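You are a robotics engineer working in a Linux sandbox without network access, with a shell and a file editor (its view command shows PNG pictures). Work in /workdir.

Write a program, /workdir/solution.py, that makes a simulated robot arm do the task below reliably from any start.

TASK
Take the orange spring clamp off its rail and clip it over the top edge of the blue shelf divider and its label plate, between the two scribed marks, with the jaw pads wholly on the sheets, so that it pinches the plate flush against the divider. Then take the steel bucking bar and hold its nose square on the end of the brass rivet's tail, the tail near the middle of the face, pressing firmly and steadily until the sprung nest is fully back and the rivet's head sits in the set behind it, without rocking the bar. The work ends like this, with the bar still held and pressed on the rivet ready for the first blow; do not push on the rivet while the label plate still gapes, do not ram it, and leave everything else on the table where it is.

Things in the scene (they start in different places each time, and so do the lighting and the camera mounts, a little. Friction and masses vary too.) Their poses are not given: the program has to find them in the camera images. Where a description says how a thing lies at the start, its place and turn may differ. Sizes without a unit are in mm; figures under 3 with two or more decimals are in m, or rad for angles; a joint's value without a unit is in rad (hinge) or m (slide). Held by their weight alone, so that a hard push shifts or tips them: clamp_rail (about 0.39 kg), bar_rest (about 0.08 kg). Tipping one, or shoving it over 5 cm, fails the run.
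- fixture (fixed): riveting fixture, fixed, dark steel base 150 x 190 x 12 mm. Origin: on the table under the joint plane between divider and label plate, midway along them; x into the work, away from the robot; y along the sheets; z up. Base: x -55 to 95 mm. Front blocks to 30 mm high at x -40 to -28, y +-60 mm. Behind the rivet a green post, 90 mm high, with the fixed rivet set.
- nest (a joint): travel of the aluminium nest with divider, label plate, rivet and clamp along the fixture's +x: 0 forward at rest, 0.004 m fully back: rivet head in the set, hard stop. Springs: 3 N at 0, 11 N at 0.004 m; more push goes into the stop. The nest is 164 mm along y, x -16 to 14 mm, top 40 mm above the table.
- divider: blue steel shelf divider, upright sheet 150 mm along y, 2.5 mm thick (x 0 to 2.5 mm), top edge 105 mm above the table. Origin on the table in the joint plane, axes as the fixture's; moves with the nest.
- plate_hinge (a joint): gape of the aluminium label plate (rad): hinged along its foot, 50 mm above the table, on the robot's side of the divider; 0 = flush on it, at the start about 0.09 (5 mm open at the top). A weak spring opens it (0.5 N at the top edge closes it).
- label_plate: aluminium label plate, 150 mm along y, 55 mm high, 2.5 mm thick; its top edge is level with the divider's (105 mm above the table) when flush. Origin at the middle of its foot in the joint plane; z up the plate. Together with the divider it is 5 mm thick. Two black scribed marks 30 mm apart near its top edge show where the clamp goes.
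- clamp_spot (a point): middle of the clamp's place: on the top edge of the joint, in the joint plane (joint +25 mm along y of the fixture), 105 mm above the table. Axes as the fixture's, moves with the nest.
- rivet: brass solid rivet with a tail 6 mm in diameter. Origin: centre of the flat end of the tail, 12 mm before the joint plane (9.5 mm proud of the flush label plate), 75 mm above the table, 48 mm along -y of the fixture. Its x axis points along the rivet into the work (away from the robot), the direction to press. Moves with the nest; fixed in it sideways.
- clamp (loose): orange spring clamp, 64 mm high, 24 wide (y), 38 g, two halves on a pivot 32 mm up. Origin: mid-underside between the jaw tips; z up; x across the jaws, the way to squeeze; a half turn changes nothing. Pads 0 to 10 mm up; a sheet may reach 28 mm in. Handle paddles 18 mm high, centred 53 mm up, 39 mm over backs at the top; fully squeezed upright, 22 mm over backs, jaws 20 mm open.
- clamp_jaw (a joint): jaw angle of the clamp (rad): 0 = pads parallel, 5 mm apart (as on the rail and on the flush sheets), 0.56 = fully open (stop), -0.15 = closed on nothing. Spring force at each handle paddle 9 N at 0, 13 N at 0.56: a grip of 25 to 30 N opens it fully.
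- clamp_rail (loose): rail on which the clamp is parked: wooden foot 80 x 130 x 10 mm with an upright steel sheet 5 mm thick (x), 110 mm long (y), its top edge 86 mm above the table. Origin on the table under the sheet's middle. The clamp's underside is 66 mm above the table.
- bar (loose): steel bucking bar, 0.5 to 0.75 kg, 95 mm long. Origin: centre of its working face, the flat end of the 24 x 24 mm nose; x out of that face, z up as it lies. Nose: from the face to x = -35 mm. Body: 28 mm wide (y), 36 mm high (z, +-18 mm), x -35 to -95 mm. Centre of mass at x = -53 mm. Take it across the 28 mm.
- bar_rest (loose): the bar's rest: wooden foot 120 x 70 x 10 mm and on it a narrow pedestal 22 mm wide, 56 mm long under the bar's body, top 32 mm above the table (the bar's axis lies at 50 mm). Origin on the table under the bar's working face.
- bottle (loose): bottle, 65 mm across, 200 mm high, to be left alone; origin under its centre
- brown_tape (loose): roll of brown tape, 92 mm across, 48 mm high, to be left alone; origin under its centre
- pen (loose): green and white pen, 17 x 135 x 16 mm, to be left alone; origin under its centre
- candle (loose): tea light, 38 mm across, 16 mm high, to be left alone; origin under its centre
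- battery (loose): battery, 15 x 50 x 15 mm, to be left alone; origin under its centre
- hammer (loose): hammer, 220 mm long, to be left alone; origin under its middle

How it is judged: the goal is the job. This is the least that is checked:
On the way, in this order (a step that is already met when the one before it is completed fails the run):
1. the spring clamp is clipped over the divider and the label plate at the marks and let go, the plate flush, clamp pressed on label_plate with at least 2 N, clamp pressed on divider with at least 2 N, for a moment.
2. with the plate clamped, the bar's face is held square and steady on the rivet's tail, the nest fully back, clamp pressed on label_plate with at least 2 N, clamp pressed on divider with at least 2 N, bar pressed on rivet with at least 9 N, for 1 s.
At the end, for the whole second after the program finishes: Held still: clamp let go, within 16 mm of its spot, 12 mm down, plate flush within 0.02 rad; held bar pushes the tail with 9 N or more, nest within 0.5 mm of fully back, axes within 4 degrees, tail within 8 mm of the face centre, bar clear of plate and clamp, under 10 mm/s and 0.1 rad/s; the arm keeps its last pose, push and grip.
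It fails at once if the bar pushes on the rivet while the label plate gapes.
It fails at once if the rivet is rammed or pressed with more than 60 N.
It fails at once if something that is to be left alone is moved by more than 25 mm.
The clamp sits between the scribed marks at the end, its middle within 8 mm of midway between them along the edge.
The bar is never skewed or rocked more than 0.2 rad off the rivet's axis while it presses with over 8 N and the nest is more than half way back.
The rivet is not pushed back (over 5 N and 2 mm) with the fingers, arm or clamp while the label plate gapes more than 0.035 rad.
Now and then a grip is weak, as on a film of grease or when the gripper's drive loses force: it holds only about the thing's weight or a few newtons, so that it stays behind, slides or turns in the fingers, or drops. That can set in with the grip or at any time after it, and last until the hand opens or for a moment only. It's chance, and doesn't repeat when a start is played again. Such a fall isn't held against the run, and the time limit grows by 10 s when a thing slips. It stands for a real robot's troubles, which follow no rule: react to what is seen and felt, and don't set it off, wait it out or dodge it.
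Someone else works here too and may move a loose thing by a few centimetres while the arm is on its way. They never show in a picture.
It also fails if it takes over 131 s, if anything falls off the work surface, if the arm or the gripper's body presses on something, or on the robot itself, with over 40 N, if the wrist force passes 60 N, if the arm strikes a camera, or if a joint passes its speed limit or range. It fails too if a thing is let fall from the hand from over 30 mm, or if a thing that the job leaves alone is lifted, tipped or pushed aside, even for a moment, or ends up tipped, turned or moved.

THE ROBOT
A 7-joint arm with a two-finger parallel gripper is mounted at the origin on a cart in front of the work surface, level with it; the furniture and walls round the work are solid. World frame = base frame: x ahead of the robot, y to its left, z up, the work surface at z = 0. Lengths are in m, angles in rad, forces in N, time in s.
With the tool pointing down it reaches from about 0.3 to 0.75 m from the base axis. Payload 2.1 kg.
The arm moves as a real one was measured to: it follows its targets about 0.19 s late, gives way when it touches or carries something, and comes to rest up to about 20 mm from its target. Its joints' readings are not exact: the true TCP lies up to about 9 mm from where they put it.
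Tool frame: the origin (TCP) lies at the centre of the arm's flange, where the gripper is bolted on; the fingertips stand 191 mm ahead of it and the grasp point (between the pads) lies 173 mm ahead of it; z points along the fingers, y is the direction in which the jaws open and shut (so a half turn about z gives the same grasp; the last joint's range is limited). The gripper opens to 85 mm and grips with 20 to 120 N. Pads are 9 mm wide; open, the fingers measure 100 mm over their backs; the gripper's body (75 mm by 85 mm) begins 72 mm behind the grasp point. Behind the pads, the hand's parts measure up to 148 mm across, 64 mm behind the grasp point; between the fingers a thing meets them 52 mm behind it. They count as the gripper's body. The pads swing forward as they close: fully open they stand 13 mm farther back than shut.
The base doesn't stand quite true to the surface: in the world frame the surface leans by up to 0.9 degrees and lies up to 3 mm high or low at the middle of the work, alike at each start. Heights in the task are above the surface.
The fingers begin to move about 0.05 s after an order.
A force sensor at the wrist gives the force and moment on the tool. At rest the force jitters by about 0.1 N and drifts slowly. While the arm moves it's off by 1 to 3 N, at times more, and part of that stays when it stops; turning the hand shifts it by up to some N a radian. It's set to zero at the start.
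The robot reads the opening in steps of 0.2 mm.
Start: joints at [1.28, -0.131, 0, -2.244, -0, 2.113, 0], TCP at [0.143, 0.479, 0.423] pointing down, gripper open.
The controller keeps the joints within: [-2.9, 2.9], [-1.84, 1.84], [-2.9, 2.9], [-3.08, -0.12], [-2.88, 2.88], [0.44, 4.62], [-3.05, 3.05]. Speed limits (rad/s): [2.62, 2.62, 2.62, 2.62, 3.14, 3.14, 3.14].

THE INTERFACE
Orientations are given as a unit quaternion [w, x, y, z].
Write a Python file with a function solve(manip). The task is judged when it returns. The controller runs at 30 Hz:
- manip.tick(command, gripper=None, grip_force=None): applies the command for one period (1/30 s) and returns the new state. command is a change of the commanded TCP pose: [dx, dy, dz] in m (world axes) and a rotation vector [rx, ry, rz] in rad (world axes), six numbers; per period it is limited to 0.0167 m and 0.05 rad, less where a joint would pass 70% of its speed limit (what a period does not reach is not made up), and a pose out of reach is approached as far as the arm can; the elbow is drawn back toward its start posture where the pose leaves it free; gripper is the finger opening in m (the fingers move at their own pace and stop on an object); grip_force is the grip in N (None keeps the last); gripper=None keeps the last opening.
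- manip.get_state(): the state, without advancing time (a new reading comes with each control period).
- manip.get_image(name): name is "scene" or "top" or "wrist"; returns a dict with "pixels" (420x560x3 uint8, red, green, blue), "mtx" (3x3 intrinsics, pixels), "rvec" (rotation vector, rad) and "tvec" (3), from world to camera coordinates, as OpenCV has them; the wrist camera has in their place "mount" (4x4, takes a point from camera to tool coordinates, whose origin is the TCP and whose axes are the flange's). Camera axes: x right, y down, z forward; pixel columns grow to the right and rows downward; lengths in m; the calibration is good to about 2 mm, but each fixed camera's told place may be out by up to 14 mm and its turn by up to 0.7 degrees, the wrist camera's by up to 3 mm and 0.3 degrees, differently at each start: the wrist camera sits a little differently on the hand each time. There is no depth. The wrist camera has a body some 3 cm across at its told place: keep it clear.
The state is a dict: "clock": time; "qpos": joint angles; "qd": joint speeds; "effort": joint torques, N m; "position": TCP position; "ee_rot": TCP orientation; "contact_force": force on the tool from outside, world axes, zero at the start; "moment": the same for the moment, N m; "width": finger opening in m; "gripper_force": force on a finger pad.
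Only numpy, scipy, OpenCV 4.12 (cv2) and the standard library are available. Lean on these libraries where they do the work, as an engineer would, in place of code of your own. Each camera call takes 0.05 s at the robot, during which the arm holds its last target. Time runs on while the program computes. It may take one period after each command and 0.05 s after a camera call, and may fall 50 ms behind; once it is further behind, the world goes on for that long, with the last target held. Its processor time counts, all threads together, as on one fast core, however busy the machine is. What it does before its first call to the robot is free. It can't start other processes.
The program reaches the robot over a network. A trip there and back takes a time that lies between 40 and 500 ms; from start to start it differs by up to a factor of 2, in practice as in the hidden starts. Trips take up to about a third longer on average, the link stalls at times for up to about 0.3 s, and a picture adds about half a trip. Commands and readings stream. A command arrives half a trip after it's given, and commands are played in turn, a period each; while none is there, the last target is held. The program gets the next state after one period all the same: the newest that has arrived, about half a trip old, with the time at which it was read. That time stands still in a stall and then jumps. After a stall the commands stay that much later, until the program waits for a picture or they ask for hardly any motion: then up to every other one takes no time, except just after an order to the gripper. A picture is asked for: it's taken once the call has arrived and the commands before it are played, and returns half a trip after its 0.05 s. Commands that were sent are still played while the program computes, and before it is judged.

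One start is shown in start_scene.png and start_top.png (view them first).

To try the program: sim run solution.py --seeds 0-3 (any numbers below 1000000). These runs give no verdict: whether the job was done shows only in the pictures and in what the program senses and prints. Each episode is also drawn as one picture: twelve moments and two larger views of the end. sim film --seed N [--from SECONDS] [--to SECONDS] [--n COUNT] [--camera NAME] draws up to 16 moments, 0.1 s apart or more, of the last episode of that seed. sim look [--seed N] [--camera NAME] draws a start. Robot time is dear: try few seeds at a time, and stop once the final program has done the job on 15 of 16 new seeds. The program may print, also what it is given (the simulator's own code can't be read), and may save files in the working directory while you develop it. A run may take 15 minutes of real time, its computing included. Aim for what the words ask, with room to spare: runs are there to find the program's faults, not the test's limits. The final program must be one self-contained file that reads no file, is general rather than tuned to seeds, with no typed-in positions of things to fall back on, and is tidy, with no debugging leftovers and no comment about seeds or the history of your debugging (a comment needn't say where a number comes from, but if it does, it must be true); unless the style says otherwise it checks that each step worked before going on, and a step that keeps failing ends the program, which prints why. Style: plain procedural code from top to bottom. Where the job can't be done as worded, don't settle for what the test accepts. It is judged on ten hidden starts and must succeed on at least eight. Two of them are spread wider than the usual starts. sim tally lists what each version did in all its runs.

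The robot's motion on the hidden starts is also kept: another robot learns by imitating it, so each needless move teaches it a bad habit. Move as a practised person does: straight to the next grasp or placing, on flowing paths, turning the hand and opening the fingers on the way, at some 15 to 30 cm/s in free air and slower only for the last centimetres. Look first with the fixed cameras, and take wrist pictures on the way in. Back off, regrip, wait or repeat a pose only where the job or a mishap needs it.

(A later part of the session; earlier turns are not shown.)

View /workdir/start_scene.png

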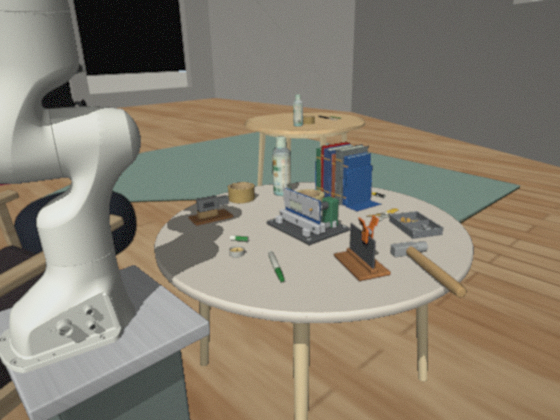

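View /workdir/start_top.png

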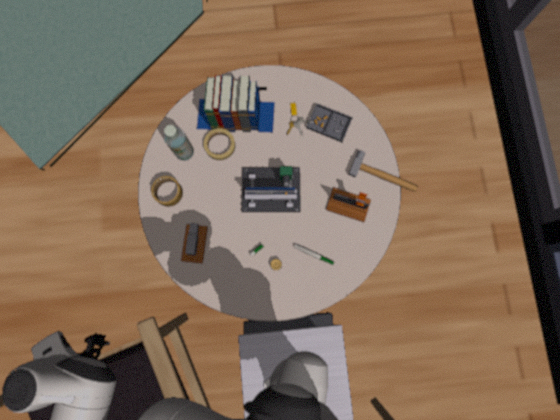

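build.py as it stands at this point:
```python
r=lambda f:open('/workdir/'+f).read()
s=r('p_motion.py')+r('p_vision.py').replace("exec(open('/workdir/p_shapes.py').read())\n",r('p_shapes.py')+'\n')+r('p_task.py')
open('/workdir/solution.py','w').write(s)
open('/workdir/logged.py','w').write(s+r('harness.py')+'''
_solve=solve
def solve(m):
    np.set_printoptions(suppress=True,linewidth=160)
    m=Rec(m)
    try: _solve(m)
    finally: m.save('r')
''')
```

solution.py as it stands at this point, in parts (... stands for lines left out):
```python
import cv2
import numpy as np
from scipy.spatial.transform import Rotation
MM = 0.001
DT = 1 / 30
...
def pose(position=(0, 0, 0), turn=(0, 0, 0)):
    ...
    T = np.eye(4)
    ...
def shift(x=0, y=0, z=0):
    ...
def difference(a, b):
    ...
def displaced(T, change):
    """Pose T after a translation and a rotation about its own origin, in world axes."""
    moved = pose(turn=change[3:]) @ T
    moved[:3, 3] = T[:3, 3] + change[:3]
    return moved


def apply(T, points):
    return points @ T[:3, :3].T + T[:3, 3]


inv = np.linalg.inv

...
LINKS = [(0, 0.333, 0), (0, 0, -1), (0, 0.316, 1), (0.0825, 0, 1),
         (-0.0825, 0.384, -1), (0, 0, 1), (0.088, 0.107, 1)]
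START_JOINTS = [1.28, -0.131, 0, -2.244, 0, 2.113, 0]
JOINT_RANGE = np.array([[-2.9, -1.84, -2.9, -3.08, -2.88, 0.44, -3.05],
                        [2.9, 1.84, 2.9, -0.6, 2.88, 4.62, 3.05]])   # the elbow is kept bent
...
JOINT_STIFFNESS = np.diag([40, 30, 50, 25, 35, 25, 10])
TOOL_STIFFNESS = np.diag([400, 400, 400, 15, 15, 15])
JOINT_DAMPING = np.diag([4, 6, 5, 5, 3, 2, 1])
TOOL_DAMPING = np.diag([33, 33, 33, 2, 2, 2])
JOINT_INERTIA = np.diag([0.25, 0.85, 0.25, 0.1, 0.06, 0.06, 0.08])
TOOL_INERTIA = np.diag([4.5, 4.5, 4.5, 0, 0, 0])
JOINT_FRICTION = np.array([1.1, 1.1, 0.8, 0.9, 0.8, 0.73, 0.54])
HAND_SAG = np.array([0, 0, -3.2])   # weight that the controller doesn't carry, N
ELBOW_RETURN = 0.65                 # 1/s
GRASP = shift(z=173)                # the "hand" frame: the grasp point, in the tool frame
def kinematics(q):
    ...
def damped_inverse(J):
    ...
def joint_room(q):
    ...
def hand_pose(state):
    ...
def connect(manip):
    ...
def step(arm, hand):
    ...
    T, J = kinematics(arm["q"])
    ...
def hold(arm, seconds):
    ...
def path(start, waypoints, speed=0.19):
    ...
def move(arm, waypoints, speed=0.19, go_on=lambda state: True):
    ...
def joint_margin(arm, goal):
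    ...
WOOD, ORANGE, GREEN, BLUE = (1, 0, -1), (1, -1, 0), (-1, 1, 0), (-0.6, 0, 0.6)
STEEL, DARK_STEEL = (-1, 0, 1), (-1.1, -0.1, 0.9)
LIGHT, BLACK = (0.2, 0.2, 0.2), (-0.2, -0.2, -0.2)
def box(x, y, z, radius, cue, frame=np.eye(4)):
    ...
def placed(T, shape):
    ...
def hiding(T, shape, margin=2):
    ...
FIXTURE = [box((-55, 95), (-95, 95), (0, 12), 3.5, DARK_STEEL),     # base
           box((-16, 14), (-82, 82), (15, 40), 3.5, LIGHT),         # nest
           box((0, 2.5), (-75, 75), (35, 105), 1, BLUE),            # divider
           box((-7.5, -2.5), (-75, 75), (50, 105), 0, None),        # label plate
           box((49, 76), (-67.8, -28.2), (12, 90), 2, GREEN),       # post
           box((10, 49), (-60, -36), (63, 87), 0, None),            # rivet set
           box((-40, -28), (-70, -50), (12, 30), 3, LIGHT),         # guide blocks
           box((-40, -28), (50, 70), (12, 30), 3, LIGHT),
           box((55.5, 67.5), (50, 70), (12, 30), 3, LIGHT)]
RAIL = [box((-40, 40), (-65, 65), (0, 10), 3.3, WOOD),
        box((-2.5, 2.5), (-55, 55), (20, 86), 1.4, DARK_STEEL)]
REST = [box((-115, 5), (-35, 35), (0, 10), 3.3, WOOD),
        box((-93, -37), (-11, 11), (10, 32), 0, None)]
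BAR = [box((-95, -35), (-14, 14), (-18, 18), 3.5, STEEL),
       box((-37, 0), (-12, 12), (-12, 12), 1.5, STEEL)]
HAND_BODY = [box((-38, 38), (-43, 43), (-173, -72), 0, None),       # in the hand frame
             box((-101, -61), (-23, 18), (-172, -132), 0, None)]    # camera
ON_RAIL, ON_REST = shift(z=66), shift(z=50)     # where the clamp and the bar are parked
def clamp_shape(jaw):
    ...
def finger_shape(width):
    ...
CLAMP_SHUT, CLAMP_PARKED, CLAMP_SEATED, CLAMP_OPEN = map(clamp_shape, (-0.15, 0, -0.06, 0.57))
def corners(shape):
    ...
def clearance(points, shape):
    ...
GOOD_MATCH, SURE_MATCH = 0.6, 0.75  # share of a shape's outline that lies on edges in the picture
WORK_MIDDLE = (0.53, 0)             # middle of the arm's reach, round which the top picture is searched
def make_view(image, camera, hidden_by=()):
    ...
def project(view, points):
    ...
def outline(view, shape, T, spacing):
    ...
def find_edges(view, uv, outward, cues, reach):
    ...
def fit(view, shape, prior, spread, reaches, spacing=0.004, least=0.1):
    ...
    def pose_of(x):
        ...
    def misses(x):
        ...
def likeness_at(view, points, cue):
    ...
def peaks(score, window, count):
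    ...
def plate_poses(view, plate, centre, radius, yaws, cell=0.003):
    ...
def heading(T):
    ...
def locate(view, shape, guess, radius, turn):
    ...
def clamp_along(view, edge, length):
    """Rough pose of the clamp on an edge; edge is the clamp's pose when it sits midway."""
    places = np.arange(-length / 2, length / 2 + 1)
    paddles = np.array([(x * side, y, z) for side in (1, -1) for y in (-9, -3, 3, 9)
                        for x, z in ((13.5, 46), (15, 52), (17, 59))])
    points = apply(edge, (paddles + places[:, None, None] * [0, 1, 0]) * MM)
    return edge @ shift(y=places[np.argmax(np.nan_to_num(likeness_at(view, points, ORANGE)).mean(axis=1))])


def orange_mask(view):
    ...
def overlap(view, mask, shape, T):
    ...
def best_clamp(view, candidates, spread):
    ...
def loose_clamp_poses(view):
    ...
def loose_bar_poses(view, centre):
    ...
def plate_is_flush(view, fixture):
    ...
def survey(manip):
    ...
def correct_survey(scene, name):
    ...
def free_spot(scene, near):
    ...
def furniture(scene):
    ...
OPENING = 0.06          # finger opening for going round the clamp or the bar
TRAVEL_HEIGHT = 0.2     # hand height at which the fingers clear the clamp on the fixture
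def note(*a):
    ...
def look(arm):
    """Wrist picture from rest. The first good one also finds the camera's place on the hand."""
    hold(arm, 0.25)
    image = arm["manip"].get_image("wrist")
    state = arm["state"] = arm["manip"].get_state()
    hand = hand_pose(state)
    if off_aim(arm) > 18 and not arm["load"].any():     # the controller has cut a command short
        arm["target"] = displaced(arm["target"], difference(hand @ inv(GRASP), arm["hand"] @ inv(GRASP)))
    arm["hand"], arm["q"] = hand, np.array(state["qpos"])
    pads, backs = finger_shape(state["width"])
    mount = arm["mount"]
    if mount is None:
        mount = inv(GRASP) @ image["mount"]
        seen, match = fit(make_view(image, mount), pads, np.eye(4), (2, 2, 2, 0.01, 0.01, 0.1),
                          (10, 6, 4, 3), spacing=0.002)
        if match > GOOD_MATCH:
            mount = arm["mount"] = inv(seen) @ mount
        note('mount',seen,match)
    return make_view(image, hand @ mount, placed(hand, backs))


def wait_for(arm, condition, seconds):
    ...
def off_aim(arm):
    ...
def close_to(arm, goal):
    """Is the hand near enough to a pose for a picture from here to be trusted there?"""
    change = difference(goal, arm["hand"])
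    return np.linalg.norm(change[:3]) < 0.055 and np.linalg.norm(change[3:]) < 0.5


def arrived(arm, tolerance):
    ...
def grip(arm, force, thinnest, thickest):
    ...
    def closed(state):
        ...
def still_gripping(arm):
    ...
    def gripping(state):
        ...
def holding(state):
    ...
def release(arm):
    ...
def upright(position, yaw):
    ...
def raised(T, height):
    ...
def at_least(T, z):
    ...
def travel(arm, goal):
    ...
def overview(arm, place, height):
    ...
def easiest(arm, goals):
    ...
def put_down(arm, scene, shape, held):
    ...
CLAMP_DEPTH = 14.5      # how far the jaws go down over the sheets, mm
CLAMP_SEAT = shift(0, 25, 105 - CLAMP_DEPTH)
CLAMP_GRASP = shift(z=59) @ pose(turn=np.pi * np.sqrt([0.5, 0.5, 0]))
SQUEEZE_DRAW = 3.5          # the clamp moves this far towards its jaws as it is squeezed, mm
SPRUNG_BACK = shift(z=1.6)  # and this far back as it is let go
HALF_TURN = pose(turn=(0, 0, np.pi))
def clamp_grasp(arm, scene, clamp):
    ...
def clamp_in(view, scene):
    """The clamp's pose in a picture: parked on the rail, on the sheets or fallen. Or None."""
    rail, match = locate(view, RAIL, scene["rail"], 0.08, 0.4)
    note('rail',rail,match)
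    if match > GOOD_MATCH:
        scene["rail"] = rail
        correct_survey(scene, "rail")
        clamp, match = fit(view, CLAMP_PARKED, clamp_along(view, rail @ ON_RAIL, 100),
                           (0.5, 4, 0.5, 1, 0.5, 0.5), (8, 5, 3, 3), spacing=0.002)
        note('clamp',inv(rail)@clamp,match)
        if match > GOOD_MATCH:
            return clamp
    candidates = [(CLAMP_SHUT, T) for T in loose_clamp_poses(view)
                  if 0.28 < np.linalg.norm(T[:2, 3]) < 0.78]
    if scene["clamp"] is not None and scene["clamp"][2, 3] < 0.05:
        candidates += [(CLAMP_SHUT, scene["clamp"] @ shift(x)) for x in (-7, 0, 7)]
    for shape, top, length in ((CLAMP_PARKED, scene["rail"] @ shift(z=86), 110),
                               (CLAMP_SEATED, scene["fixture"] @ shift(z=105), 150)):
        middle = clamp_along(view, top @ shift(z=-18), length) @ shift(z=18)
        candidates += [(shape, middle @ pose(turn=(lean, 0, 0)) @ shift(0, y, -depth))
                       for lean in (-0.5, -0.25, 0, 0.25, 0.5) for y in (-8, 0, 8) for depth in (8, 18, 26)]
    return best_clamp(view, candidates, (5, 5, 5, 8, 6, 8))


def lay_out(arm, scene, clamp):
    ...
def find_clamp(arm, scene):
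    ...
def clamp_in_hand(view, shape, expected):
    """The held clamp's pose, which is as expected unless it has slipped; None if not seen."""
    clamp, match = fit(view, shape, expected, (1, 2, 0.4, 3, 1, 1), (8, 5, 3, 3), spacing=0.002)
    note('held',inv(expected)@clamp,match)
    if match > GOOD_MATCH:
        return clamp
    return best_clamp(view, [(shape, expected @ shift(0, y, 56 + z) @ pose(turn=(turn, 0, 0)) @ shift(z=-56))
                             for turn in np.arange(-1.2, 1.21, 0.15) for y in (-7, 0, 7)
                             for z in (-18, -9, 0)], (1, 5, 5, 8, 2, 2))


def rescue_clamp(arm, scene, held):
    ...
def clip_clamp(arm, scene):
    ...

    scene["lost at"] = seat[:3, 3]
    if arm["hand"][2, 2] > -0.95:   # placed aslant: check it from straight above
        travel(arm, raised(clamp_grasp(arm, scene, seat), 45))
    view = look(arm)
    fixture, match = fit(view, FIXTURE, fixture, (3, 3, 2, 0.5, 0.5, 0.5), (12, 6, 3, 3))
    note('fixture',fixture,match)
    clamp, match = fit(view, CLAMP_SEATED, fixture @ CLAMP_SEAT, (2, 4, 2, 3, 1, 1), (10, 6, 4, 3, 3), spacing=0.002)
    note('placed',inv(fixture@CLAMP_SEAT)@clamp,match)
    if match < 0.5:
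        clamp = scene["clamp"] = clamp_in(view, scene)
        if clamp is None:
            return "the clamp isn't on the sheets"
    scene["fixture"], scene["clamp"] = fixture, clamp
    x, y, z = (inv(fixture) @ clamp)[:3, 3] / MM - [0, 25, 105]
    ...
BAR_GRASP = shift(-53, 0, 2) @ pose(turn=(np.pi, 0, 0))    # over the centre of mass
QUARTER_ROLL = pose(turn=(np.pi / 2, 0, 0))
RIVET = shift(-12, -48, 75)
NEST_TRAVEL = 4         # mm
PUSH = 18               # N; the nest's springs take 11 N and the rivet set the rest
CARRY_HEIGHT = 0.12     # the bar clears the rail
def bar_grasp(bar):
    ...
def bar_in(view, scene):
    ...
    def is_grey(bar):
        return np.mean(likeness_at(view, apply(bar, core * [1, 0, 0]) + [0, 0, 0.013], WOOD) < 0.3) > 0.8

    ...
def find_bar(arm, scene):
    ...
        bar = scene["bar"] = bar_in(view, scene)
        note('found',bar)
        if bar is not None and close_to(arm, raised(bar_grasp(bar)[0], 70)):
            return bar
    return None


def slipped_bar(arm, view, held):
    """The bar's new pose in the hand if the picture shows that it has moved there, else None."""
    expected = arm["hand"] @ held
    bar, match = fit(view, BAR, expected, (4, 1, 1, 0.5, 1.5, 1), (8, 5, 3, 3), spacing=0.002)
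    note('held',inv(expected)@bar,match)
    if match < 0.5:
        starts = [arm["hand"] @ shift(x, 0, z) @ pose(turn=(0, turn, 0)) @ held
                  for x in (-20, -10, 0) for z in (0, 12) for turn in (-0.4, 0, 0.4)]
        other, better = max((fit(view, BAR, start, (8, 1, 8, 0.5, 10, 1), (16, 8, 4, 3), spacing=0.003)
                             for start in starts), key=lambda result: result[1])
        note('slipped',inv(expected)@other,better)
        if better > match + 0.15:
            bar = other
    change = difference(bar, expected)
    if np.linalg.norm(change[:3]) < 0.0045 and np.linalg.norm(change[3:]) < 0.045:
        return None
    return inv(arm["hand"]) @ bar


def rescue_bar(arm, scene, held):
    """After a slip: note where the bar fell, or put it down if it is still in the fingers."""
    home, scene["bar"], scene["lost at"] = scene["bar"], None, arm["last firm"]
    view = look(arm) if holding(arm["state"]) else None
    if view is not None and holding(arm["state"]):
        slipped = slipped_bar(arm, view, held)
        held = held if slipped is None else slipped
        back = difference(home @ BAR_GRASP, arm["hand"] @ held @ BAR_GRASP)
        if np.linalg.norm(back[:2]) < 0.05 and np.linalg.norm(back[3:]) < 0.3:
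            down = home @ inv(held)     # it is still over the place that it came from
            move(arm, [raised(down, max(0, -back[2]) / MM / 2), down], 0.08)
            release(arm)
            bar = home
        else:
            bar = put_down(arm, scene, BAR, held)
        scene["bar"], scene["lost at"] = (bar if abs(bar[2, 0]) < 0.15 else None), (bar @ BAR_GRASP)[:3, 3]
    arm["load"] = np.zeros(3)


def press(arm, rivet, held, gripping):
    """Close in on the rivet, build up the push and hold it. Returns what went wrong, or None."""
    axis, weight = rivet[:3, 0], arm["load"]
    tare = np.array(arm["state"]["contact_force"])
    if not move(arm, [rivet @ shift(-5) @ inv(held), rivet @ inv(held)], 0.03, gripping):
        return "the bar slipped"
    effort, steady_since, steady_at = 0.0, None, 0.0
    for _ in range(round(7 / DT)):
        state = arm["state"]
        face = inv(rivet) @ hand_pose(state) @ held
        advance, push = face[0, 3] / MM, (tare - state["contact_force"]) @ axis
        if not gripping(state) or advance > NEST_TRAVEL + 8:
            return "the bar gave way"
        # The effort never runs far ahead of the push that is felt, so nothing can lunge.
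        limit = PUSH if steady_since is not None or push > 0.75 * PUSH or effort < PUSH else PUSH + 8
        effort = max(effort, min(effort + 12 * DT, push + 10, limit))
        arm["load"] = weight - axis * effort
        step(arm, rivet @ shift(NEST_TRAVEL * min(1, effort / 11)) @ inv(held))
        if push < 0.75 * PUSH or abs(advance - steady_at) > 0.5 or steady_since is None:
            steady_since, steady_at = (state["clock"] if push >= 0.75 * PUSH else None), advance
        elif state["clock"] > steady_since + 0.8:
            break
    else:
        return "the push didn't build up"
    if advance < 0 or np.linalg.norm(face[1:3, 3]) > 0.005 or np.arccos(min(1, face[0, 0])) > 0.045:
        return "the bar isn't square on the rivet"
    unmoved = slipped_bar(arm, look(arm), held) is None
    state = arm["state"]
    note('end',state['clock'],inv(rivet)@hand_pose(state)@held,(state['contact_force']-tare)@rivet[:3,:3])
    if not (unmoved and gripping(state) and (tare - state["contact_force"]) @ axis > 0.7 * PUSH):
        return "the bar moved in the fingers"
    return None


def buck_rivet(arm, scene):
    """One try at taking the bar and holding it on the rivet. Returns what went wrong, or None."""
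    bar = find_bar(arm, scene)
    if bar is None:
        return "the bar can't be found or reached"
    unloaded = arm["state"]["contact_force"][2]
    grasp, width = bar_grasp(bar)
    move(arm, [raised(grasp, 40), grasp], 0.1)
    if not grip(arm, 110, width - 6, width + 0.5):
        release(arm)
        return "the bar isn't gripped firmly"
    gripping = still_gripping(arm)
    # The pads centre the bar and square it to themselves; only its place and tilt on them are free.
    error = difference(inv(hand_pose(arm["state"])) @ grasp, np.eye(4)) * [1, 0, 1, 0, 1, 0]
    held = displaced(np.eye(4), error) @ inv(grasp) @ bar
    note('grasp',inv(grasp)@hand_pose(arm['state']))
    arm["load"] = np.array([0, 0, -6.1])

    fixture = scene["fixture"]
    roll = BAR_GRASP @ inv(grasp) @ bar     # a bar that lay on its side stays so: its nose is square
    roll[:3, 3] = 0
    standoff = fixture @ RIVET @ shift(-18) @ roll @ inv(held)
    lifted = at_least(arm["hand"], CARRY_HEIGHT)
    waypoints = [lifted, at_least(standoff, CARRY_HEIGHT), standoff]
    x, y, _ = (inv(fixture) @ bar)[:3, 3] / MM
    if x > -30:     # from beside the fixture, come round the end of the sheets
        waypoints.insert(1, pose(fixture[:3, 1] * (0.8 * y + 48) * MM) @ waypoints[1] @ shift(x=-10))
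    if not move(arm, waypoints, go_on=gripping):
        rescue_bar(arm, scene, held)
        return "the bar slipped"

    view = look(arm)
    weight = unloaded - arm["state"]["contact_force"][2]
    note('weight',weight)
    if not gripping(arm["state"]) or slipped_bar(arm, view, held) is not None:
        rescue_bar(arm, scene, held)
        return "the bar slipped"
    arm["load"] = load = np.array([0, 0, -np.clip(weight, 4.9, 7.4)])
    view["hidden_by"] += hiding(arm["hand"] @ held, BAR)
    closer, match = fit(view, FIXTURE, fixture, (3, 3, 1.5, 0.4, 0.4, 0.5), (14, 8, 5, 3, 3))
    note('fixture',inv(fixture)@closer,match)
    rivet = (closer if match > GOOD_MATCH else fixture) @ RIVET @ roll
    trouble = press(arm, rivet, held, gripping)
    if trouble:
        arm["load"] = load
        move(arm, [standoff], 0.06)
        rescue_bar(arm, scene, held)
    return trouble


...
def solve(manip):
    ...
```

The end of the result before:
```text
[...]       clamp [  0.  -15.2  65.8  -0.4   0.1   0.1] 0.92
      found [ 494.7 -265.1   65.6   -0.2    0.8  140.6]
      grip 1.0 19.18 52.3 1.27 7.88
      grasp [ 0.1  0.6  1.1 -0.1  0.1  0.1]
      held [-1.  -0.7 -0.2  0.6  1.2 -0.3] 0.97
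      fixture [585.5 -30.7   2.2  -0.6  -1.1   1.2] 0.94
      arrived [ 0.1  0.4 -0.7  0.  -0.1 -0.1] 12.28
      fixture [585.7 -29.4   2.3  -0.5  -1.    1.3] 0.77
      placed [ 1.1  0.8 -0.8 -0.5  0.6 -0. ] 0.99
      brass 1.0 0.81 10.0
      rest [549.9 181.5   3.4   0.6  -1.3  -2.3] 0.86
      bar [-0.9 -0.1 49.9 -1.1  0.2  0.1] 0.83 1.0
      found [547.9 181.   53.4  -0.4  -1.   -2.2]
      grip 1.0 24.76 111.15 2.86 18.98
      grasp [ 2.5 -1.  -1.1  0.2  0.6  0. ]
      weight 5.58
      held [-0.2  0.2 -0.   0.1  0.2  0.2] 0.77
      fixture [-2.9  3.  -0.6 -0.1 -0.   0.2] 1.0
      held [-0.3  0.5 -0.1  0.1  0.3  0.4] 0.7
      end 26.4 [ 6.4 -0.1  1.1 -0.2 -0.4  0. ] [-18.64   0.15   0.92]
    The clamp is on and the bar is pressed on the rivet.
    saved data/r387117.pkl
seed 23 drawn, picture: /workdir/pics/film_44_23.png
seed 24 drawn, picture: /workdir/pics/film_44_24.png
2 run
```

```bash
cd /workdir && cat mkf.py; python3 mkf.py f1.py 110 1.0 0.0285 1.0; python3 mkf.py f2.py 110 5.6 0.0277 99; (sim run f1.py --seeds 23 > o1.txt; sim run f2.py --seeds 9 > o2.txt); cat o1.txt o2.txt | grep -v -e mount -e grasp
```

```text
import sys
# usage: mkf.py name force delay opening duration
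name,force,delay,op,dur=sys.argv[1:6]
s=open('logged.py').read()+f'''
_t=Rec.tick
def tick(s,c,g=None,f=None):
    if not hasattr(s,'n'): s.n=None; s.over=False
    if s.n is None and f=={force} and g==0: s.n=0
    if s.n is not None and not s.over:
        s.n+=1
        if g>0.01 or s.n>({delay}+{dur})*30: s.over=True
        elif s.n>{delay}*30: g={op}
    return _t(s,c,g,f)
Rec.tick=tick
'''
open(name,'w').write(s)
seed 23: ran (34.8 s, 0.28 s of it while the program computed)
  peaks (forces smoothed over 0.04 s; joint_speed as a share of its limit): {'wrist_N': 21.18, 'joint_speed': 0.49}
  printed:
      rail [ 487.  -271.8   -0.6   -0.6   -0.3    8.2] 0.91
      clamp [  0.1 -10.1  65.8   0.5  -0.1   0. ] 0.99
      found [ 488.1 -281.1   65.3   -0.1   -0.4    8.2]
      grip 1.0 19.03 52.62 1.27 8.21
      held [-0.1 -0.1 -0.3  0.8 -0.3 -0.1] 0.92
      fixture [605.5 -64.3   2.4  -0.2  -0.9  -8.8] 0.95
      arrived [ 0.1  1.3 -0.6 -0.  -0.1 -0. ] 12.77
      fixture [605.8 -63.5   2.3  -0.1  -0.8  -8.8] 0.8
      placed [ 1.   1.9 -0.4 -0.7  0.8 -0. ] 0.99
      brass 1.0 0.73 10.25
      rest [532.3 213.6   3.3  -1.6   0.3  -5.4] 0.83
      bar [ 0.5 -1.1 49.8  1.5 -1.1 -1.4] 0.97 1.0
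      found [533.1 213.8  53.2  -0.1  -0.8  -6.8]
      grip 1.0 24.92 111.22 2.54 20.03
    Trouble bucking the rivet: the bar slipped.
      rest [533.4 212.7   2.9  -1.   -0.3  -4.6] 0.85
      bar [ 0.  -1.5 49.8  0.9 -0.5 -1.6] 0.97 1.0
      found [533.1 212.1  52.7  -0.1  -0.8  -6.2]
      grip 1.0 24.92 111.16 3.07 24.74
      weight 7.22
      held [-1.3 -0.1 -0.   0.3  0.  -0.1] 0.85
      fixture [-1.9  2.3  0.1 -0.   0.   0.1] 1.0
      held [-1.4 -0.  -0.1  0.2 -0.2 -0.1] 0.71
      end 33.29 [ 7.4  0.3  1.4 -0.1 -0.5  0. ] [-20.6    0.03   1.74]
    The clamp is on and the bar is pressed on the rivet.
    saved data/r888929.pkl
seed 23 drawn, picture: /workdir/pics/film_45_23.png
1 run
seed 9: ran (38.28 s, 1.45 s of it while the program computed)
  peaks (forces smoothed over 0.04 s; joint_speed as a share of its limit): {'wrist_N': 20.1, 'joint_speed': 0.32}
  printed:
      rail [536.2 192.9   3.5   0.3   0.8 176.7] 0.82
      clamp [  0.2 -24.   65.9  -0.2   0.    0. ] 0.92
      found [536.4 217.2  69.2   0.1   0.9 176.7]
      grip 1.0 19.18 52.49 1.08 6.12
      held [-0.9  0.9 -0.2  0.6  1.3 -0.3] 0.95
      fixture [634.5  -6.9   3.4  -0.7  -0.8   8. ] 0.94
      arrived [-0.1 -0.3 -0.4 -0.  -0.1 -0.1] 10.2
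      fixture [634.9  -5.6   3.5  -0.7  -0.9   8. ] 0.75
      placed [ 1.3 -0.2  0.5 -0.2  0.4 -0. ] 0.98
      brass 1.0 0.64 10.25
      rest [ 559.3 -205.2   -0.2   -0.5    1.   -16.5] 0.94
      bar [ 0.6 -0.5 50.   0.3 -2.1 -0.5] 0.96 1.0
      found [ 560.7 -205.7   49.8   -0.2   -1.1  -17. ]
      grip 1.0 24.92 111.67 2.84 17.43
      weight 6.7
      held [ 0.1 -0.1  0.4  0.2  0.8 -0.3] 0.86
      fixture [-2.3  2.5  0.1  0.   0.   0. ] 1.0
    Trouble bucking the rivet: the bar gave way.
      rest [ 562.2 -207.5    6.9    0.7    0.   -17. ] 0.71
      bar [-2.5 -0.2 49.9 -0.9 -1.2  0.3] 0.14 0.0
         cand [584.3 -23.2  24.1  -1.8  -1.4  23.7] 0.89
         cand [584.7 -23.2  26.9  -1.5  -2.4  23.6] 0.81
         cand [ 497.7  -63.6   19.7    2.1    1.1 -153.2] 0.62
      found [584.3 -23.2  24.1  -1.8  -1.4  23.7]
      rest [ 563.  -204.7    3.     1.4    0.9  -17.1] 0.98
      bar [ 0.5 -0.1 50.  -1.6 -2.   0.6] 0.3 0.0
         cand [585.1 -18.6  23.7  -0.5  -0.6  23.9] 0.87
         cand [584.7 -18.8  26.6  -0.5  -3.2  23.9] 0.79
         cand [584.5 -18.9  27.7  -0.5  -3.7  23.9] 0.79
      found [585.1 -18.6  23.7  -0.5  -0.6  23.9]
      grip 1.0 24.76 110.41 3.26 30.48
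      weight 6.64
      held [ 1.2 -0.   0.1  0.  -2.  -0.1] 0.89
      fixture [-2.3  2.6  0.2  0.   0.   0. ] 1.0
      held [ 1.  -0.1  0.2  0.  -2.  -0.1] 0.72
      end 36.86 [ 5.2 -1.1  0.3  0.  -0.3  0.1] [-18.78   0.92   0.38]
    The clamp is on and the bar is pressed on the rivet.
    saved data/r705362.pkl
seed 9 drawn, picture: /workdir/pics/film_46_9.png
1 run
```

```bash
cd /workdir && python3 - <<'E'
s=open('p_task.py').read()
def rep(a,b):
    global s
    assert s.count(a)==1,a
    s=s.replace(a,b)
rep('''def slipped_bar(arm, view, held):
    """The bar's new pose in the hand if the picture shows that it has moved there, else None."""''','''def bar_in_hand(arm, view, held):
    """The bar's pose in the hand as a picture shows it; held is where it was before."""''')
rep('''    change = difference(bar, expected)
    if np.linalg.norm(change[:3]) < 0.0045 and np.linalg.norm(change[3:]) < 0.045:
        return None
    return inv(arm["hand"]) @ bar
''','''    return inv(arm["hand"]) @ bar


def agree(a, b, distance=0.0045, angle=0.045):
    """Do two poses lie within a distance and an angle of each other?"""
    change = difference(a, b)
    return np.linalg.norm(change[:3]) < distance and np.linalg.norm(change[3:]) < angle
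''')
rep('''        slipped = slipped_bar(arm, view, held)
        held = held if slipped is None else slipped
''','''        seen = bar_in_hand(arm, view, held)
        held = held if agree(seen, held) else seen
''')
rep("unmoved = slipped_bar(arm, look(arm), held) is None","unmoved = agree(bar_in_hand(arm, look(arm), held), held)")
rep('''    if not gripping(arm["state"]) or slipped_bar(arm, view, held) is not None:
        rescue_bar(arm, scene, held)
        return "the bar slipped"
''','''    seen = bar_in_hand(arm, view, held)
    if not (gripping(arm["state"]) and agree(seen, held)):
        rescue_bar(arm, scene, held)
        return "the bar slipped"
    if not agree(seen, held, angle=0.025):      # a slight tilt on the pads is allowed for
        held = seen
''')
# agree() also serves close_to
a=s.index('def agree('); b=s.index('def rescue_bar')
ag=s[a:b]; s=s[:a]+s[b:]
rep('''    change = difference(goal, arm["hand"])
    return np.linalg.norm(change[:3]) < 0.055 and np.linalg.norm(change[3:]) < 0.5
''','''    return agree(goal, arm["hand"], 0.055, 0.5)
''')
rep('''        arm["target"] = displaced(arm["target"], difference(hand @ inv(GRASP), arm["hand"] @ inv(GRASP)))
''','''        missed = difference(hand @ inv(GRASP), arm["hand"] @ inv(GRASP))
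        arm["target"] = displaced(arm["target"], missed)
''')
rep('''                       for lean in (-0.5, -0.25, 0, 0.25, 0.5) for y in (-8, 0, 8) for depth in (8, 18, 26)]''','''                       for lean in (-0.5, -0.25, 0, 0.25, 0.5)
                       for y in (-8, 0, 8) for depth in (8, 18, 26)]''')
rep('''    return best_clamp(view, [(shape, expected @ shift(0, y, 56 + z) @ pose(turn=(turn, 0, 0)) @ shift(z=-56))
                             for turn in np.arange(-1.2, 1.21, 0.15) for y in (-7, 0, 7)
                             for z in (-18, -9, 0)], (1, 5, 5, 8, 2, 2))
''','''    slips = [shift(0, y, 56 + z) @ pose(turn=(turn, 0, 0)) @ shift(z=-56)
             for turn in np.arange(-1.2, 1.21, 0.15) for y in (-7, 0, 7) for z in (-18, -9, 0)]
    return best_clamp(view, [(shape, expected @ slip) for slip in slips], (1, 5, 5, 8, 2, 2))
''')
rep('''fixture @ CLAMP_SEAT, (2, 4, 2, 3, 1, 1), (10, 6, 4, 3, 3), spacing=0.002)''','''fixture @ CLAMP_SEAT, (2, 4, 2, 3, 1, 1),
                       (10, 6, 4, 3, 3), spacing=0.002)''')
rep('''        scene["bar"], scene["lost at"] = (bar if abs(bar[2, 0]) < 0.15 else None), (bar @ BAR_GRASP)[:3, 3]
''','''        scene["bar"] = bar if abs(bar[2, 0]) < 0.15 else None
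        scene["lost at"] = (bar @ BAR_GRASP)[:3, 3]
''')
rep('''        return np.mean(likeness_at(view, apply(bar, core * [1, 0, 0]) + [0, 0, 0.013], WOOD) < 0.3) > 0.8
''','''        ridge = apply(bar, core * [1, 0, 0]) + [0, 0, 0.013]
        return np.mean(likeness_at(view, ridge, WOOD) < 0.3) > 0.8
''')
open('p_task.py','w').write(s)
s=open('p_motion.py').read()
rep('def apply(T',ag+'def apply(T')
s='''"""Clip a spring clamp over a divider and its label plate, then hold a bucking bar on the rivet.

The top camera gives rough poses. Wrist pictures taken on the way in refine them, by laying box
models of the things on the edges in the picture. The arm is compliant, so its targets are offset
by a model of its friction and load; the same model gives the push on the rivet. Each step is
checked by sight or touch, and is tried again after a slip.

Poses are 4x4 matrices in m; shift() and box() take mm.
"""
'''+s
open('p_motion.py','w').write(s)
s=open('p_vision.py').read()
rep('''    return edge @ shift(y=places[np.argmax(np.nan_to_num(likeness_at(view, points, ORANGE)).mean(axis=1))])
''','''    orange = np.nan_to_num(likeness_at(view, points, ORANGE)).mean(axis=1)
    return edge @ shift(y=places[np.argmax(orange)])
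''')
open('p_vision.py','w').write(s)
s=open('build.py').read()
rep("open('/workdir/solution.py','w').write(s)","""import re
c=re.sub(r'def note\\(.*?\\n\\n\\n','',s,count=1,flags=re.S)
c=''.join(l for l in c.splitlines(True) if 'note(' not in l and 'manip.arm' not in l)
open('/workdir/solution.py','w').write(c)""")
open('build.py','w').write(s)
E
python3 build.py; grep -n note solution.py; awk 'length>104{print FILENAME": "FNR": "length": "$0}' solution.py; python3 -m pyflakes solution.py 2>&1|head; wc -l solution.py; sed -n 185,285p solution.py; sed -n 595,625p solution.py
```

```text
858:    """After a slip: note where the clamp fell, or put it down if it still hangs in the fingers."""
1036:    """After a slip: note where the bar fell, or put it down if it is still in the fingers."""
solution.py: 258: 105:                   box((-12, 12), (side * (half + 6), side * (half + 20)), (tip - 55, tip - 20), 0, None),
solution.py: 761: 106:     for option in sorted((grasp, grasp @ HALF_TURN), key=lambda hand: hand[2, 0]):   # camera on top first
1157 solution.py
    q, margin, change = arm["q"].copy(), np.inf, difference(goal, arm["hand"])
    for share in np.r_[np.linspace(0, 1, 16)[1:], 1, 1]:
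        T, J = kinematics(q)
        J_inv = damped_inverse(J)
        q += J_inv @ difference(displaced(arm["hand"], change * share) @ inv(GRASP), T)
        q -= (np.eye(7) - J_inv @ J)[:, 2] * q[2] * 0.15
        margin = min(margin, joint_room(q))
    return margin

# ---------------------------------------------------------------- shapes

# Weights on log red, green and blue that tell a part from its surroundings, in shadow too.
WOOD, ORANGE, GREEN, BLUE = (1, 0, -1), (1, -1, 0), (-1, 1, 0), (-0.6, 0, 0.6)
STEEL, DARK_STEEL = (-1, 0, 1), (-1.1, -0.1, 0.9)
LIGHT, BLACK = (0.2, 0.2, 0.2), (-0.2, -0.2, -0.2)


def box(x, y, z, radius, cue, frame=np.eye(4)):
    """A box with rounded edges from its extents in mm. Without a cue it only hides others."""
    extent = np.array([x, y, z]) * MM
    return frame @ pose(extent.mean(axis=1)), np.ptp(extent, axis=1) / 2, radius * MM, cue


def placed(T, shape):
    return [(T @ frame, *rest) for frame, *rest in shape]


def hiding(T, shape, margin=2):
    """The shape at pose T, grown by a margin in mm, as something that only hides others."""
    return [(T @ frame, half + margin * MM, 0, None) for frame, half, _, _ in shape]


FIXTURE = [box((-55, 95), (-95, 95), (0, 12), 3.5, DARK_STEEL),     # base
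           box((-16, 14), (-82, 82), (15, 40), 3.5, LIGHT),         # nest
           box((0, 2.5), (-75, 75), (35, 105), 1, BLUE),            # divider
           box((-7.5, -2.5), (-75, 75), (50, 105), 0, None),        # label plate
           box((49, 76), (-67.8, -28.2), (12, 90), 2, GREEN),       # post
           box((10, 49), (-60, -36), (63, 87), 0, None),            # rivet set
           box((-40, -28), (-70, -50), (12, 30), 3, LIGHT),         # guide blocks
           box((-40, -28), (50, 70), (12, 30), 3, LIGHT),
           box((55.5, 67.5), (50, 70), (12, 30), 3, LIGHT)]
RAIL = [box((-40, 40), (-65, 65), (0, 10), 3.3, WOOD),
        box((-2.5, 2.5), (-55, 55), (20, 86), 1.4, DARK_STEEL)]
REST = [box((-115, 5), (-35, 35), (0, 10), 3.3, WOOD),
        box((-93, -37), (-11, 11), (10, 32), 0, None)]
BAR = [box((-95, -35), (-14, 14), (-18, 18), 3.5, STEEL),
       box((-37, 0), (-12, 12), (-12, 12), 1.5, STEEL)]
HAND_BODY = [box((-38, 38), (-43, 43), (-173, -72), 0, None),       # in the hand frame
             box((-101, -61), (-23, 18), (-172, -132), 0, None)]    # camera
ON_RAIL, ON_REST = shift(z=66), shift(z=50)     # where the clamp and the bar are parked


def clamp_shape(jaw):
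    """Pad, jaw, hub, neck and paddle of each half of the clamp at a jaw angle."""
    shape = []
    for side in (0, np.pi):
        lower = pose((0, 0, 0.032), (0, 0, side)) @ pose(turn=(0, -jaw / 2, 0))
        upper = lower @ pose(turn=(0, 0.28, 0))
        shape += [box((2.5, 7.3), (-10.9, 10.9), (-32, -22), 0.7, BLACK, lower),
                  box((4.8, 8.7), (-10.1, 10.1), (-25.2, 0), 1, ORANGE, lower),
                  box((3.2, 7.1), (-10.8, 10.8), (-4.3, 5.5), 1.3, ORANGE, lower),
                  box((4.3, 8), (-9.1, 9.1), (0, 16.5), 1, ORANGE, upper),
                  box((7.1, 11), (-12, 12), (15.4, 33), 1.3, ORANGE, upper)]
    return shape + [box((-2, 2), (-12, 12), (29, 35), 0, None)]


def finger_shape(width):
    """The black pads, and the fingers and knuckles behind them, in the hand frame."""
    half, tip = width / MM / 2, 18.5 - 13.3 * (max(width, 0) / 0.0855) ** 2.6
    pads, backs = [], []
    for side in (1, -1):
        pads.append(box((-4.4, 4.4), (side * half, side * (half + 1.3)), (tip - 44.4, tip), 0, BLACK))
        backs += [box((-7, 7), (side * (half - 1), side * (half + 13)), (tip - 48, tip + 2), 0, None),
                  box((-12, 12), (side * (half + 6), side * (half + 20)), (tip - 55, tip - 20), 0, None),
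                  box((-20, 20), (side * (half - 3), side * 78), (-85, tip - 55), 0, None)]
    return pads, backs


CLAMP_SHUT, CLAMP_PARKED, CLAMP_SEATED, CLAMP_OPEN = map(clamp_shape, (-0.15, 0, -0.06, 0.57))


def corners(shape):
    """The eight corners of each box."""
    signs = np.mgrid[-1:2:2, -1:2:2, -1:2:2].reshape(3, -1).T
    return np.array([apply(frame, signs * half) for frame, half, _, _ in shape])


def clearance(points, shape):
    """Distance from each point to the nearest box, negative inside it."""
    return np.min([(np.abs(apply(inv(frame), points)) - half).max(axis=-1)
                   for frame, half, _, _ in shape], axis=0)


# ---------------------------------------------------------------- vision

GOOD_MATCH, SURE_MATCH = 0.6, 0.75  # share of a shape's outline that lies on edges in the picture
WORK_MIDDLE = (0.53, 0)             # middle of the arm's reach, round which the top picture is searched


def make_view(image, camera, hidden_by=()):
    """A picture with its camera's pose and the boxes that stand in the way."""
            + placed(scene["rest"], REST))

# ---------------------------------------------------------------- hand

OPENING = 0.06          # finger opening for going round the clamp or the bar
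TRAVEL_HEIGHT = 0.2     # hand height at which the fingers clear the clamp on the fixture


def look(arm):
    """Wrist picture from rest. The first good one also finds the camera's place on the hand."""
    hold(arm, 0.25)
    image = arm["manip"].get_image("wrist")
    state = arm["state"] = arm["manip"].get_state()
    hand = hand_pose(state)
    if off_aim(arm) > 18 and not arm["load"].any():     # the controller has cut a command short
        missed = difference(hand @ inv(GRASP), arm["hand"] @ inv(GRASP))
        arm["target"] = displaced(arm["target"], missed)
    arm["hand"], arm["q"] = hand, np.array(state["qpos"])
    pads, backs = finger_shape(state["width"])
    mount = arm["mount"]
    if mount is None:
        mount = inv(GRASP) @ image["mount"]
        seen, match = fit(make_view(image, mount), pads, np.eye(4), (2, 2, 2, 0.01, 0.01, 0.1),
                          (10, 6, 4, 3), spacing=0.002)
        if match > GOOD_MATCH:
            mount = arm["mount"] = inv(seen) @ mount
    return make_view(image, hand @ mount, placed(hand, backs))


def wait_for(arm, condition, seconds):
    """Hold still until a condition on the state is met; False if it isn't in time."""
```

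```bash
cd /workdir && python3 - <<'E'
import re
def ed(f,a,b):
    s=open(f).read(); assert s.count(a)==1,a; open(f,'w').write(s.replace(a,b))
ed('p_shapes.py','''                  box((-12, 12), (side * (half + 6), side * (half + 20)), (tip - 55, tip - 20), 0, None),''','''                  box((-12, 12), (side * (half + 6), side * (half + 20)), (tip - 55, tip - 20),
                      0, None),''')
ed('p_task.py','''    for option in sorted((grasp, grasp @ HALF_TURN), key=lambda hand: hand[2, 0]):   # camera on top first
''','''    # The way with the camera on top is tried first.
    for option in sorted((grasp, grasp @ HALF_TURN), key=lambda hand: hand[2, 0]):
''')
ed('p_task.py',"# the controller has cut a command short","# the target has strayed: bring it back")
ed('p_task.py',"\n# ---------------------------------------------------------------- hand","\n\n# ---------------------------------------------------------------- hand")
ed('p_vision.py',"\n# ---------------------------------------------------------------- shapes","\n\n# ---------------------------------------------------------------- shapes")
E
python3 build.py; python3 - <<'E'
import ast,collections
t=ast.parse(open('/workdir/solution.py').read())
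loads=collections.Counter(n.id for n in ast.walk(t) if isinstance(n,ast.Name) and isinstance(n.ctx,ast.Load))
for n in t.body:
    if isinstance(n,ast.FunctionDef):
        if not loads[n.name]: print('unused fn',n.name)
        l={x.id for x in ast.walk(n) if isinstance(x,ast.Name) and isinstance(x.ctx,ast.Load)}
        for x in ast.walk(n):
            if isinstance(x,ast.Name) and isinstance(x.ctx,ast.Store) and x.id not in l and x.id!='_': print(n.name,x.id)
            if isinstance(x,ast.arg) and x.arg not in l: print(n.name,'arg',x.arg)
    else:
        for x in ast.walk(n):
            if isinstance(x,ast.Name) and isinstance(x.ctx,ast.Store) and not loads[x.id]: print('unused',x.id)
E
grep -n '"surveyed"\|"top error"' solution.py | head -3; sed -n '/^def clip_clamp/,$p' solution.py
```

```text
move arg state
unused fn solve
564:            "clamp": clamp_along(view, rail @ ON_RAIL, 100), "top": view, "top error": np.zeros(3),
565:            "surveyed": {"fixture": fixture, "rail": rail, "rest": rest}}
570:    surveyed = scene["surveyed"]
def clip_clamp(arm, scene):
    """One try at moving the clamp onto the sheets. Returns what went wrong, or None."""
    found = find_clamp(arm, scene)
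    if found is None:
        return "the clamp can't be found"
    clamp, grasp = found
    move(arm, [grasp @ shift(z=-25), grasp], 0.08)
    if not grip(arm, 50, 17, 22.5):
        release(arm)
        return "the clamp didn't open in the fingers"
    gripping = still_gripping(arm)
    hand = hand_pose(arm["state"])
    # The shutting fingers draw the clamp down, or push the hand up if the clamp can't yield.
    yielded = (hand[:3, 3] - grasp[:3, 3]) @ clamp[:3, 2] / MM
    held = inv(hand) @ clamp @ shift(z=np.clip(yielded - SQUEEZE_DRAW, -SQUEEZE_DRAW, 0))

    # The clamp is the same after a half turn: take the one that is easier for the arm.
    options = [held, held @ HALF_TURN]
    hovers = [scene["fixture"] @ CLAMP_SEAT @ shift(0, -5, 32) @ inv(option) for option in options]
    choice = easiest(arm, hovers)
    held, hover = options[choice], hovers[choice]
    if not move(arm, [at_least(raised(arm["hand"], 40), hover[2, 3] - 0.005), hover], go_on=gripping):
        rescue_clamp(arm, scene, held)
        return "the clamp slipped"

    for _ in range(3):
        view = look(arm)
        clamp = clamp_in_hand(view, CLAMP_OPEN, arm["hand"] @ held) if gripping(arm["state"]) else None
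        if clamp is None:
            rescue_clamp(arm, scene, held)
            return "the clamp slipped"
        held = inv(arm["hand"]) @ clamp
        view["hidden_by"] += hiding(clamp, CLAMP_OPEN)
        fixture, match = locate(view, FIXTURE, scene["fixture"], 0.06, 0.12)
        if match > SURE_MATCH - 0.05:
            break
        before = scene["fixture"]
        fixture, match = locate(overview(arm, before[:3, 3], 0.25), FIXTURE, before, 0.08, 0.12)
        if match > GOOD_MATCH:
            scene["fixture"], hover = fixture, fixture @ inv(before) @ hover
        move(arm, [raised(hover, 30), hover])
    else:
        rescue_clamp(arm, scene, held)
        return "the fixture can't be made out"
    scene["fixture"] = fixture
    correct_survey(scene, "fixture")

    # Enter midway over the gaping sheets, and end up centred on the closed ones.
    seat = scene["clamp"] = fixture @ CLAMP_SEAT
    entry, end = (seat @ shift(x, 0, z) @ inv(held @ SPRUNG_BACK) for x, z in ((-2.5, 28), (-0.5, 0)))
    if not (move(arm, [entry, end], 0.06, gripping) and arrived(arm, 4)):
        if np.linalg.norm((inv(seat) @ hand_pose(arm["state"]) @ held)[:3, 3]) > 0.008:
            move(arm, [raised(arm["hand"], 35)])
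            rescue_clamp(arm, scene, held)
            return "the clamp didn't go over the sheets"
    release(arm)

    scene["lost at"] = seat[:3, 3]
    if arm["hand"][2, 2] > -0.95:   # placed aslant: check it from straight above
        travel(arm, raised(clamp_grasp(arm, scene, seat), 45))
    view = look(arm)
    fixture, match = fit(view, FIXTURE, fixture, (3, 3, 2, 0.5, 0.5, 0.5), (12, 6, 3, 3))
    clamp, match = fit(view, CLAMP_SEATED, fixture @ CLAMP_SEAT, (2, 4, 2, 3, 1, 1),
                       (10, 6, 4, 3, 3), spacing=0.002)
    if match < 0.5:
        clamp = scene["clamp"] = clamp_in(view, scene)
        if clamp is None:
            return "the clamp isn't on the sheets"
    scene["fixture"], scene["clamp"] = fixture, clamp
    x, y, z = (inv(fixture) @ clamp)[:3, 3] / MM - [0, 25, 105]
    pad_depth = -z - 11 * abs(clamp[:3, 1] @ fixture[:3, 2])
    if abs(x) > 3 or abs(y) > 5 or pad_depth < 12.3 or z < -29:
        return "the clamp isn't seated between the marks"
    if not plate_is_flush(view, fixture):
        return "the label plate still gapes"
    return None


# ---------------------------------------------------------------- the bar

BAR_GRASP = shift(-53, 0, 2) @ pose(turn=(np.pi, 0, 0))    # over the centre of mass
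QUARTER_ROLL = pose(turn=(np.pi / 2, 0, 0))
RIVET = shift(-12, -48, 75)
NEST_TRAVEL = 4         # mm
PUSH = 18               # N; the nest's springs take 11 N and the rivet set the rest
CARRY_HEIGHT = 0.12     # the bar clears the rail


def bar_grasp(bar):
    """Hand pose across the bar's body, and the body's width there; the bar may lie on its side."""
    if abs(bar[2, 2]) > 0.7:
        return bar @ BAR_GRASP, 28
    return bar @ pose(turn=(-np.sign(bar[2, 1]) * np.pi / 2, 0, 0)) @ shift(z=4) @ BAR_GRASP, 36


def bar_in(view, scene):
    """The bar's pose in a picture, on its rest or fallen, or None."""
    core = np.mgrid[-90:0:8, -8:9:8, -8:9:8].reshape(3, -1).T * MM

    def is_grey(bar):
        ridge = apply(bar, core * [1, 0, 0]) + [0, 0, 0.013]
        return np.mean(likeness_at(view, ridge, WOOD) < 0.3) > 0.8

    fits = [(None, GOOD_MATCH)]
    rest, match = locate(view, REST + placed(ON_REST, BAR), scene["rest"], 0.08, 0.4)
    if match > 0.5:
        # The fixture, being tall, shows the table's lean better than the rest does.
        level = rest @ ON_REST
        level = displaced(level, np.r_[0, 0, 0, np.cross(level[:3, 2], scene["fixture"][:3, 2])])
        bar, match = fit(view, BAR, level, (3, 3, 0.3, 0.1, 0.1, 3), (8, 5, 3, 3), 0.002, 0.18)
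        if match > GOOD_MATCH and is_grey(bar):
            scene["rest"] = rest
            if match > SURE_MATCH - 0.05:
                return bar
            fits.append((bar, match + 0.1))
    starts = [] if scene["bar"] is None else [scene["bar"]]
    flats = [flat for flat in loose_bar_poses(view, scene["lost at"]) if is_grey(flat @ shift(z=20))]
    for flat in flats[:8]:
        starts += [flat @ shift(z=20), flat @ shift(z=16) @ QUARTER_ROLL, flat @ shift(z=32)]
    # Poses that would reach into the fixture, the rail or the rest are those things' own edges.
    obstacles = furniture(scene)
    for start in starts:
        if clearance(apply(start, core), obstacles).min() > -0.009:
            bar, match = fit(view, BAR, start, (6, 6, 6, 4, 4, 6), (16, 10, 6, 4, 3), 0.003, 0.18)
            if clearance(apply(bar, core), obstacles).min() > -0.003 and is_grey(bar):
                fits.append((bar, match))
    return max(fits, key=lambda result: result[1])[0]


def find_bar(arm, scene):
    """Bring the open hand just above the bar and return the bar's pose, or None."""
    arm["opening"] = OPENING
    if scene["bar"] is not None:
        scene["lost at"] = (scene["bar"] @ BAR_GRASP)[:3, 3]
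    for height in (0.15, 0.17, 0.26, 0.17):
        hover = None if scene["bar"] is None else raised(bar_grasp(scene["bar"])[0], 70)
        if hover is None or joint_margin(arm, hover) < 0.1:
            view = overview(arm, scene["lost at"], height)
        else:
            far = np.linalg.norm(difference(hover, arm["hand"])[:2]) > 0.06
            move(arm, [at_least(raised(arm["hand"], 45), 0.15), hover] if far else [hover])
            view = look(arm)
        bar = scene["bar"] = bar_in(view, scene)
        if bar is not None and close_to(arm, raised(bar_grasp(bar)[0], 70)):
            return bar
    return None


def bar_in_hand(arm, view, held):
    """The bar's pose in the hand as a picture shows it; held is where it was before."""
    expected = arm["hand"] @ held
    bar, match = fit(view, BAR, expected, (4, 1, 1, 0.5, 1.5, 1), (8, 5, 3, 3), spacing=0.002)
    if match < 0.5:
        starts = [arm["hand"] @ shift(x, 0, z) @ pose(turn=(0, turn, 0)) @ held
                  for x in (-20, -10, 0) for z in (0, 12) for turn in (-0.4, 0, 0.4)]
        other, better = max((fit(view, BAR, start, (8, 1, 8, 0.5, 10, 1), (16, 8, 4, 3), spacing=0.003)
                             for start in starts), key=lambda result: result[1])
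        if better > match + 0.15:
            bar = other
    return inv(arm["hand"]) @ bar


def rescue_bar(arm, scene, held):
    """After a slip: note where the bar fell, or put it down if it is still in the fingers."""
    home, scene["bar"], scene["lost at"] = scene["bar"], None, arm["last firm"]
    view = look(arm) if holding(arm["state"]) else None
    if view is not None and holding(arm["state"]):
        seen = bar_in_hand(arm, view, held)
        held = held if agree(seen, held) else seen
        back = difference(home @ BAR_GRASP, arm["hand"] @ held @ BAR_GRASP)
        if np.linalg.norm(back[:2]) < 0.05 and np.linalg.norm(back[3:]) < 0.3:
            down = home @ inv(held)     # it is still over the place that it came from
            move(arm, [raised(down, max(0, -back[2]) / MM / 2), down], 0.08)
            release(arm)
            bar = home
        else:
            bar = put_down(arm, scene, BAR, held)
        scene["bar"] = bar if abs(bar[2, 0]) < 0.15 else None
        scene["lost at"] = (bar @ BAR_GRASP)[:3, 3]
    arm["load"] = np.zeros(3)


def press(arm, rivet, held, gripping):
    """Close in on the rivet, build up the push and hold it. Returns what went wrong, or None."""
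    axis, weight = rivet[:3, 0], arm["load"]
    tare = np.array(arm["state"]["contact_force"])
    if not move(arm, [rivet @ shift(-5) @ inv(held), rivet @ inv(held)], 0.03, gripping):
        return "the bar slipped"
    effort, steady_since, steady_at = 0.0, None, 0.0
    for _ in range(round(7 / DT)):
        state = arm["state"]
        face = inv(rivet) @ hand_pose(state) @ held
        advance, push = face[0, 3] / MM, (tare - state["contact_force"]) @ axis
        if not gripping(state) or advance > NEST_TRAVEL + 8:
            return "the bar gave way"
        # The effort never runs far ahead of the push that is felt, so nothing can lunge.
        limit = PUSH if steady_since is not None or push > 0.75 * PUSH or effort < PUSH else PUSH + 8
        effort = max(effort, min(effort + 12 * DT, push + 10, limit))
        arm["load"] = weight - axis * effort
        step(arm, rivet @ shift(NEST_TRAVEL * min(1, effort / 11)) @ inv(held))
        if push < 0.75 * PUSH or abs(advance - steady_at) > 0.5 or steady_since is None:
            steady_since, steady_at = (state["clock"] if push >= 0.75 * PUSH else None), advance
        elif state["clock"] > steady_since + 0.8:
            break
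    else:
        return "the push didn't build up"
    if advance < 0 or np.linalg.norm(face[1:3, 3]) > 0.005 or np.arccos(min(1, face[0, 0])) > 0.045:
        return "the bar isn't square on the rivet"
    unmoved = agree(bar_in_hand(arm, look(arm), held), held)
    state = arm["state"]
    if not (unmoved and gripping(state) and (tare - state["contact_force"]) @ axis > 0.7 * PUSH):
        return "the bar moved in the fingers"
    return None


def buck_rivet(arm, scene):
    """One try at taking the bar and holding it on the rivet. Returns what went wrong, or None."""
    bar = find_bar(arm, scene)
    if bar is None:
        return "the bar can't be found or reached"
    unloaded = arm["state"]["contact_force"][2]
    grasp, width = bar_grasp(bar)
    move(arm, [raised(grasp, 40), grasp], 0.1)
    if not grip(arm, 110, width - 6, width + 0.5):
        release(arm)
        return "the bar isn't gripped firmly"
    gripping = still_gripping(arm)
    # The pads centre the bar and square it to themselves; only its place and tilt on them are free.
    error = difference(inv(hand_pose(arm["state"])) @ grasp, np.eye(4)) * [1, 0, 1, 0, 1, 0]
    held = displaced(np.eye(4), error) @ inv(grasp) @ bar
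    arm["load"] = np.array([0, 0, -6.1])

    fixture = scene["fixture"]
    roll = BAR_GRASP @ inv(grasp) @ bar     # a bar that lay on its side stays so: its nose is square
    roll[:3, 3] = 0
    standoff = fixture @ RIVET @ shift(-18) @ roll @ inv(held)
    lifted = at_least(arm["hand"], CARRY_HEIGHT)
    waypoints = [lifted, at_least(standoff, CARRY_HEIGHT), standoff]
    x, y, _ = (inv(fixture) @ bar)[:3, 3] / MM
    if x > -30:     # from beside the fixture, come round the end of the sheets
        waypoints.insert(1, pose(fixture[:3, 1] * (0.8 * y + 48) * MM) @ waypoints[1] @ shift(x=-10))
    if not move(arm, waypoints, go_on=gripping):
        rescue_bar(arm, scene, held)
        return "the bar slipped"

    view = look(arm)
    weight = unloaded - arm["state"]["contact_force"][2]
    seen = bar_in_hand(arm, view, held)
    if not (gripping(arm["state"]) and agree(seen, held)):
        rescue_bar(arm, scene, held)
        return "the bar slipped"
    if not agree(seen, held, angle=0.025):      # a slight tilt on the pads is allowed for
        held = seen
    arm["load"] = load = np.array([0, 0, -np.clip(weight, 4.9, 7.4)])
    view["hidden_by"] += hiding(arm["hand"] @ held, BAR)
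    closer, match = fit(view, FIXTURE, fixture, (3, 3, 1.5, 0.4, 0.4, 0.5), (14, 8, 5, 3, 3))
    rivet = (closer if match > GOOD_MATCH else fixture) @ RIVET @ roll
    trouble = press(arm, rivet, held, gripping)
    if trouble:
        arm["load"] = load
        move(arm, [standoff], 0.06)
        rescue_bar(arm, scene, held)
    return trouble


# ---------------------------------------------------------------- the job


def solve(manip):
    arm = connect(manip)
    scene = survey(manip)
    for name, attempt in (("clipping the clamp", clip_clamp), ("bucking the rivet", buck_rivet)):
        for _ in range(4):
            try:
                trouble = attempt(arm, scene)
            except RuntimeError as error:
                print(f"Giving up {name}: {error}.")
                return
            if trouble is None:
                break
            print(f"Trouble {name}: {trouble}.")
        else:
            print(f"Giving up: {name} keeps failing.")
            return
    print("The clamp is on and the bar is pressed on the rivet.")
```

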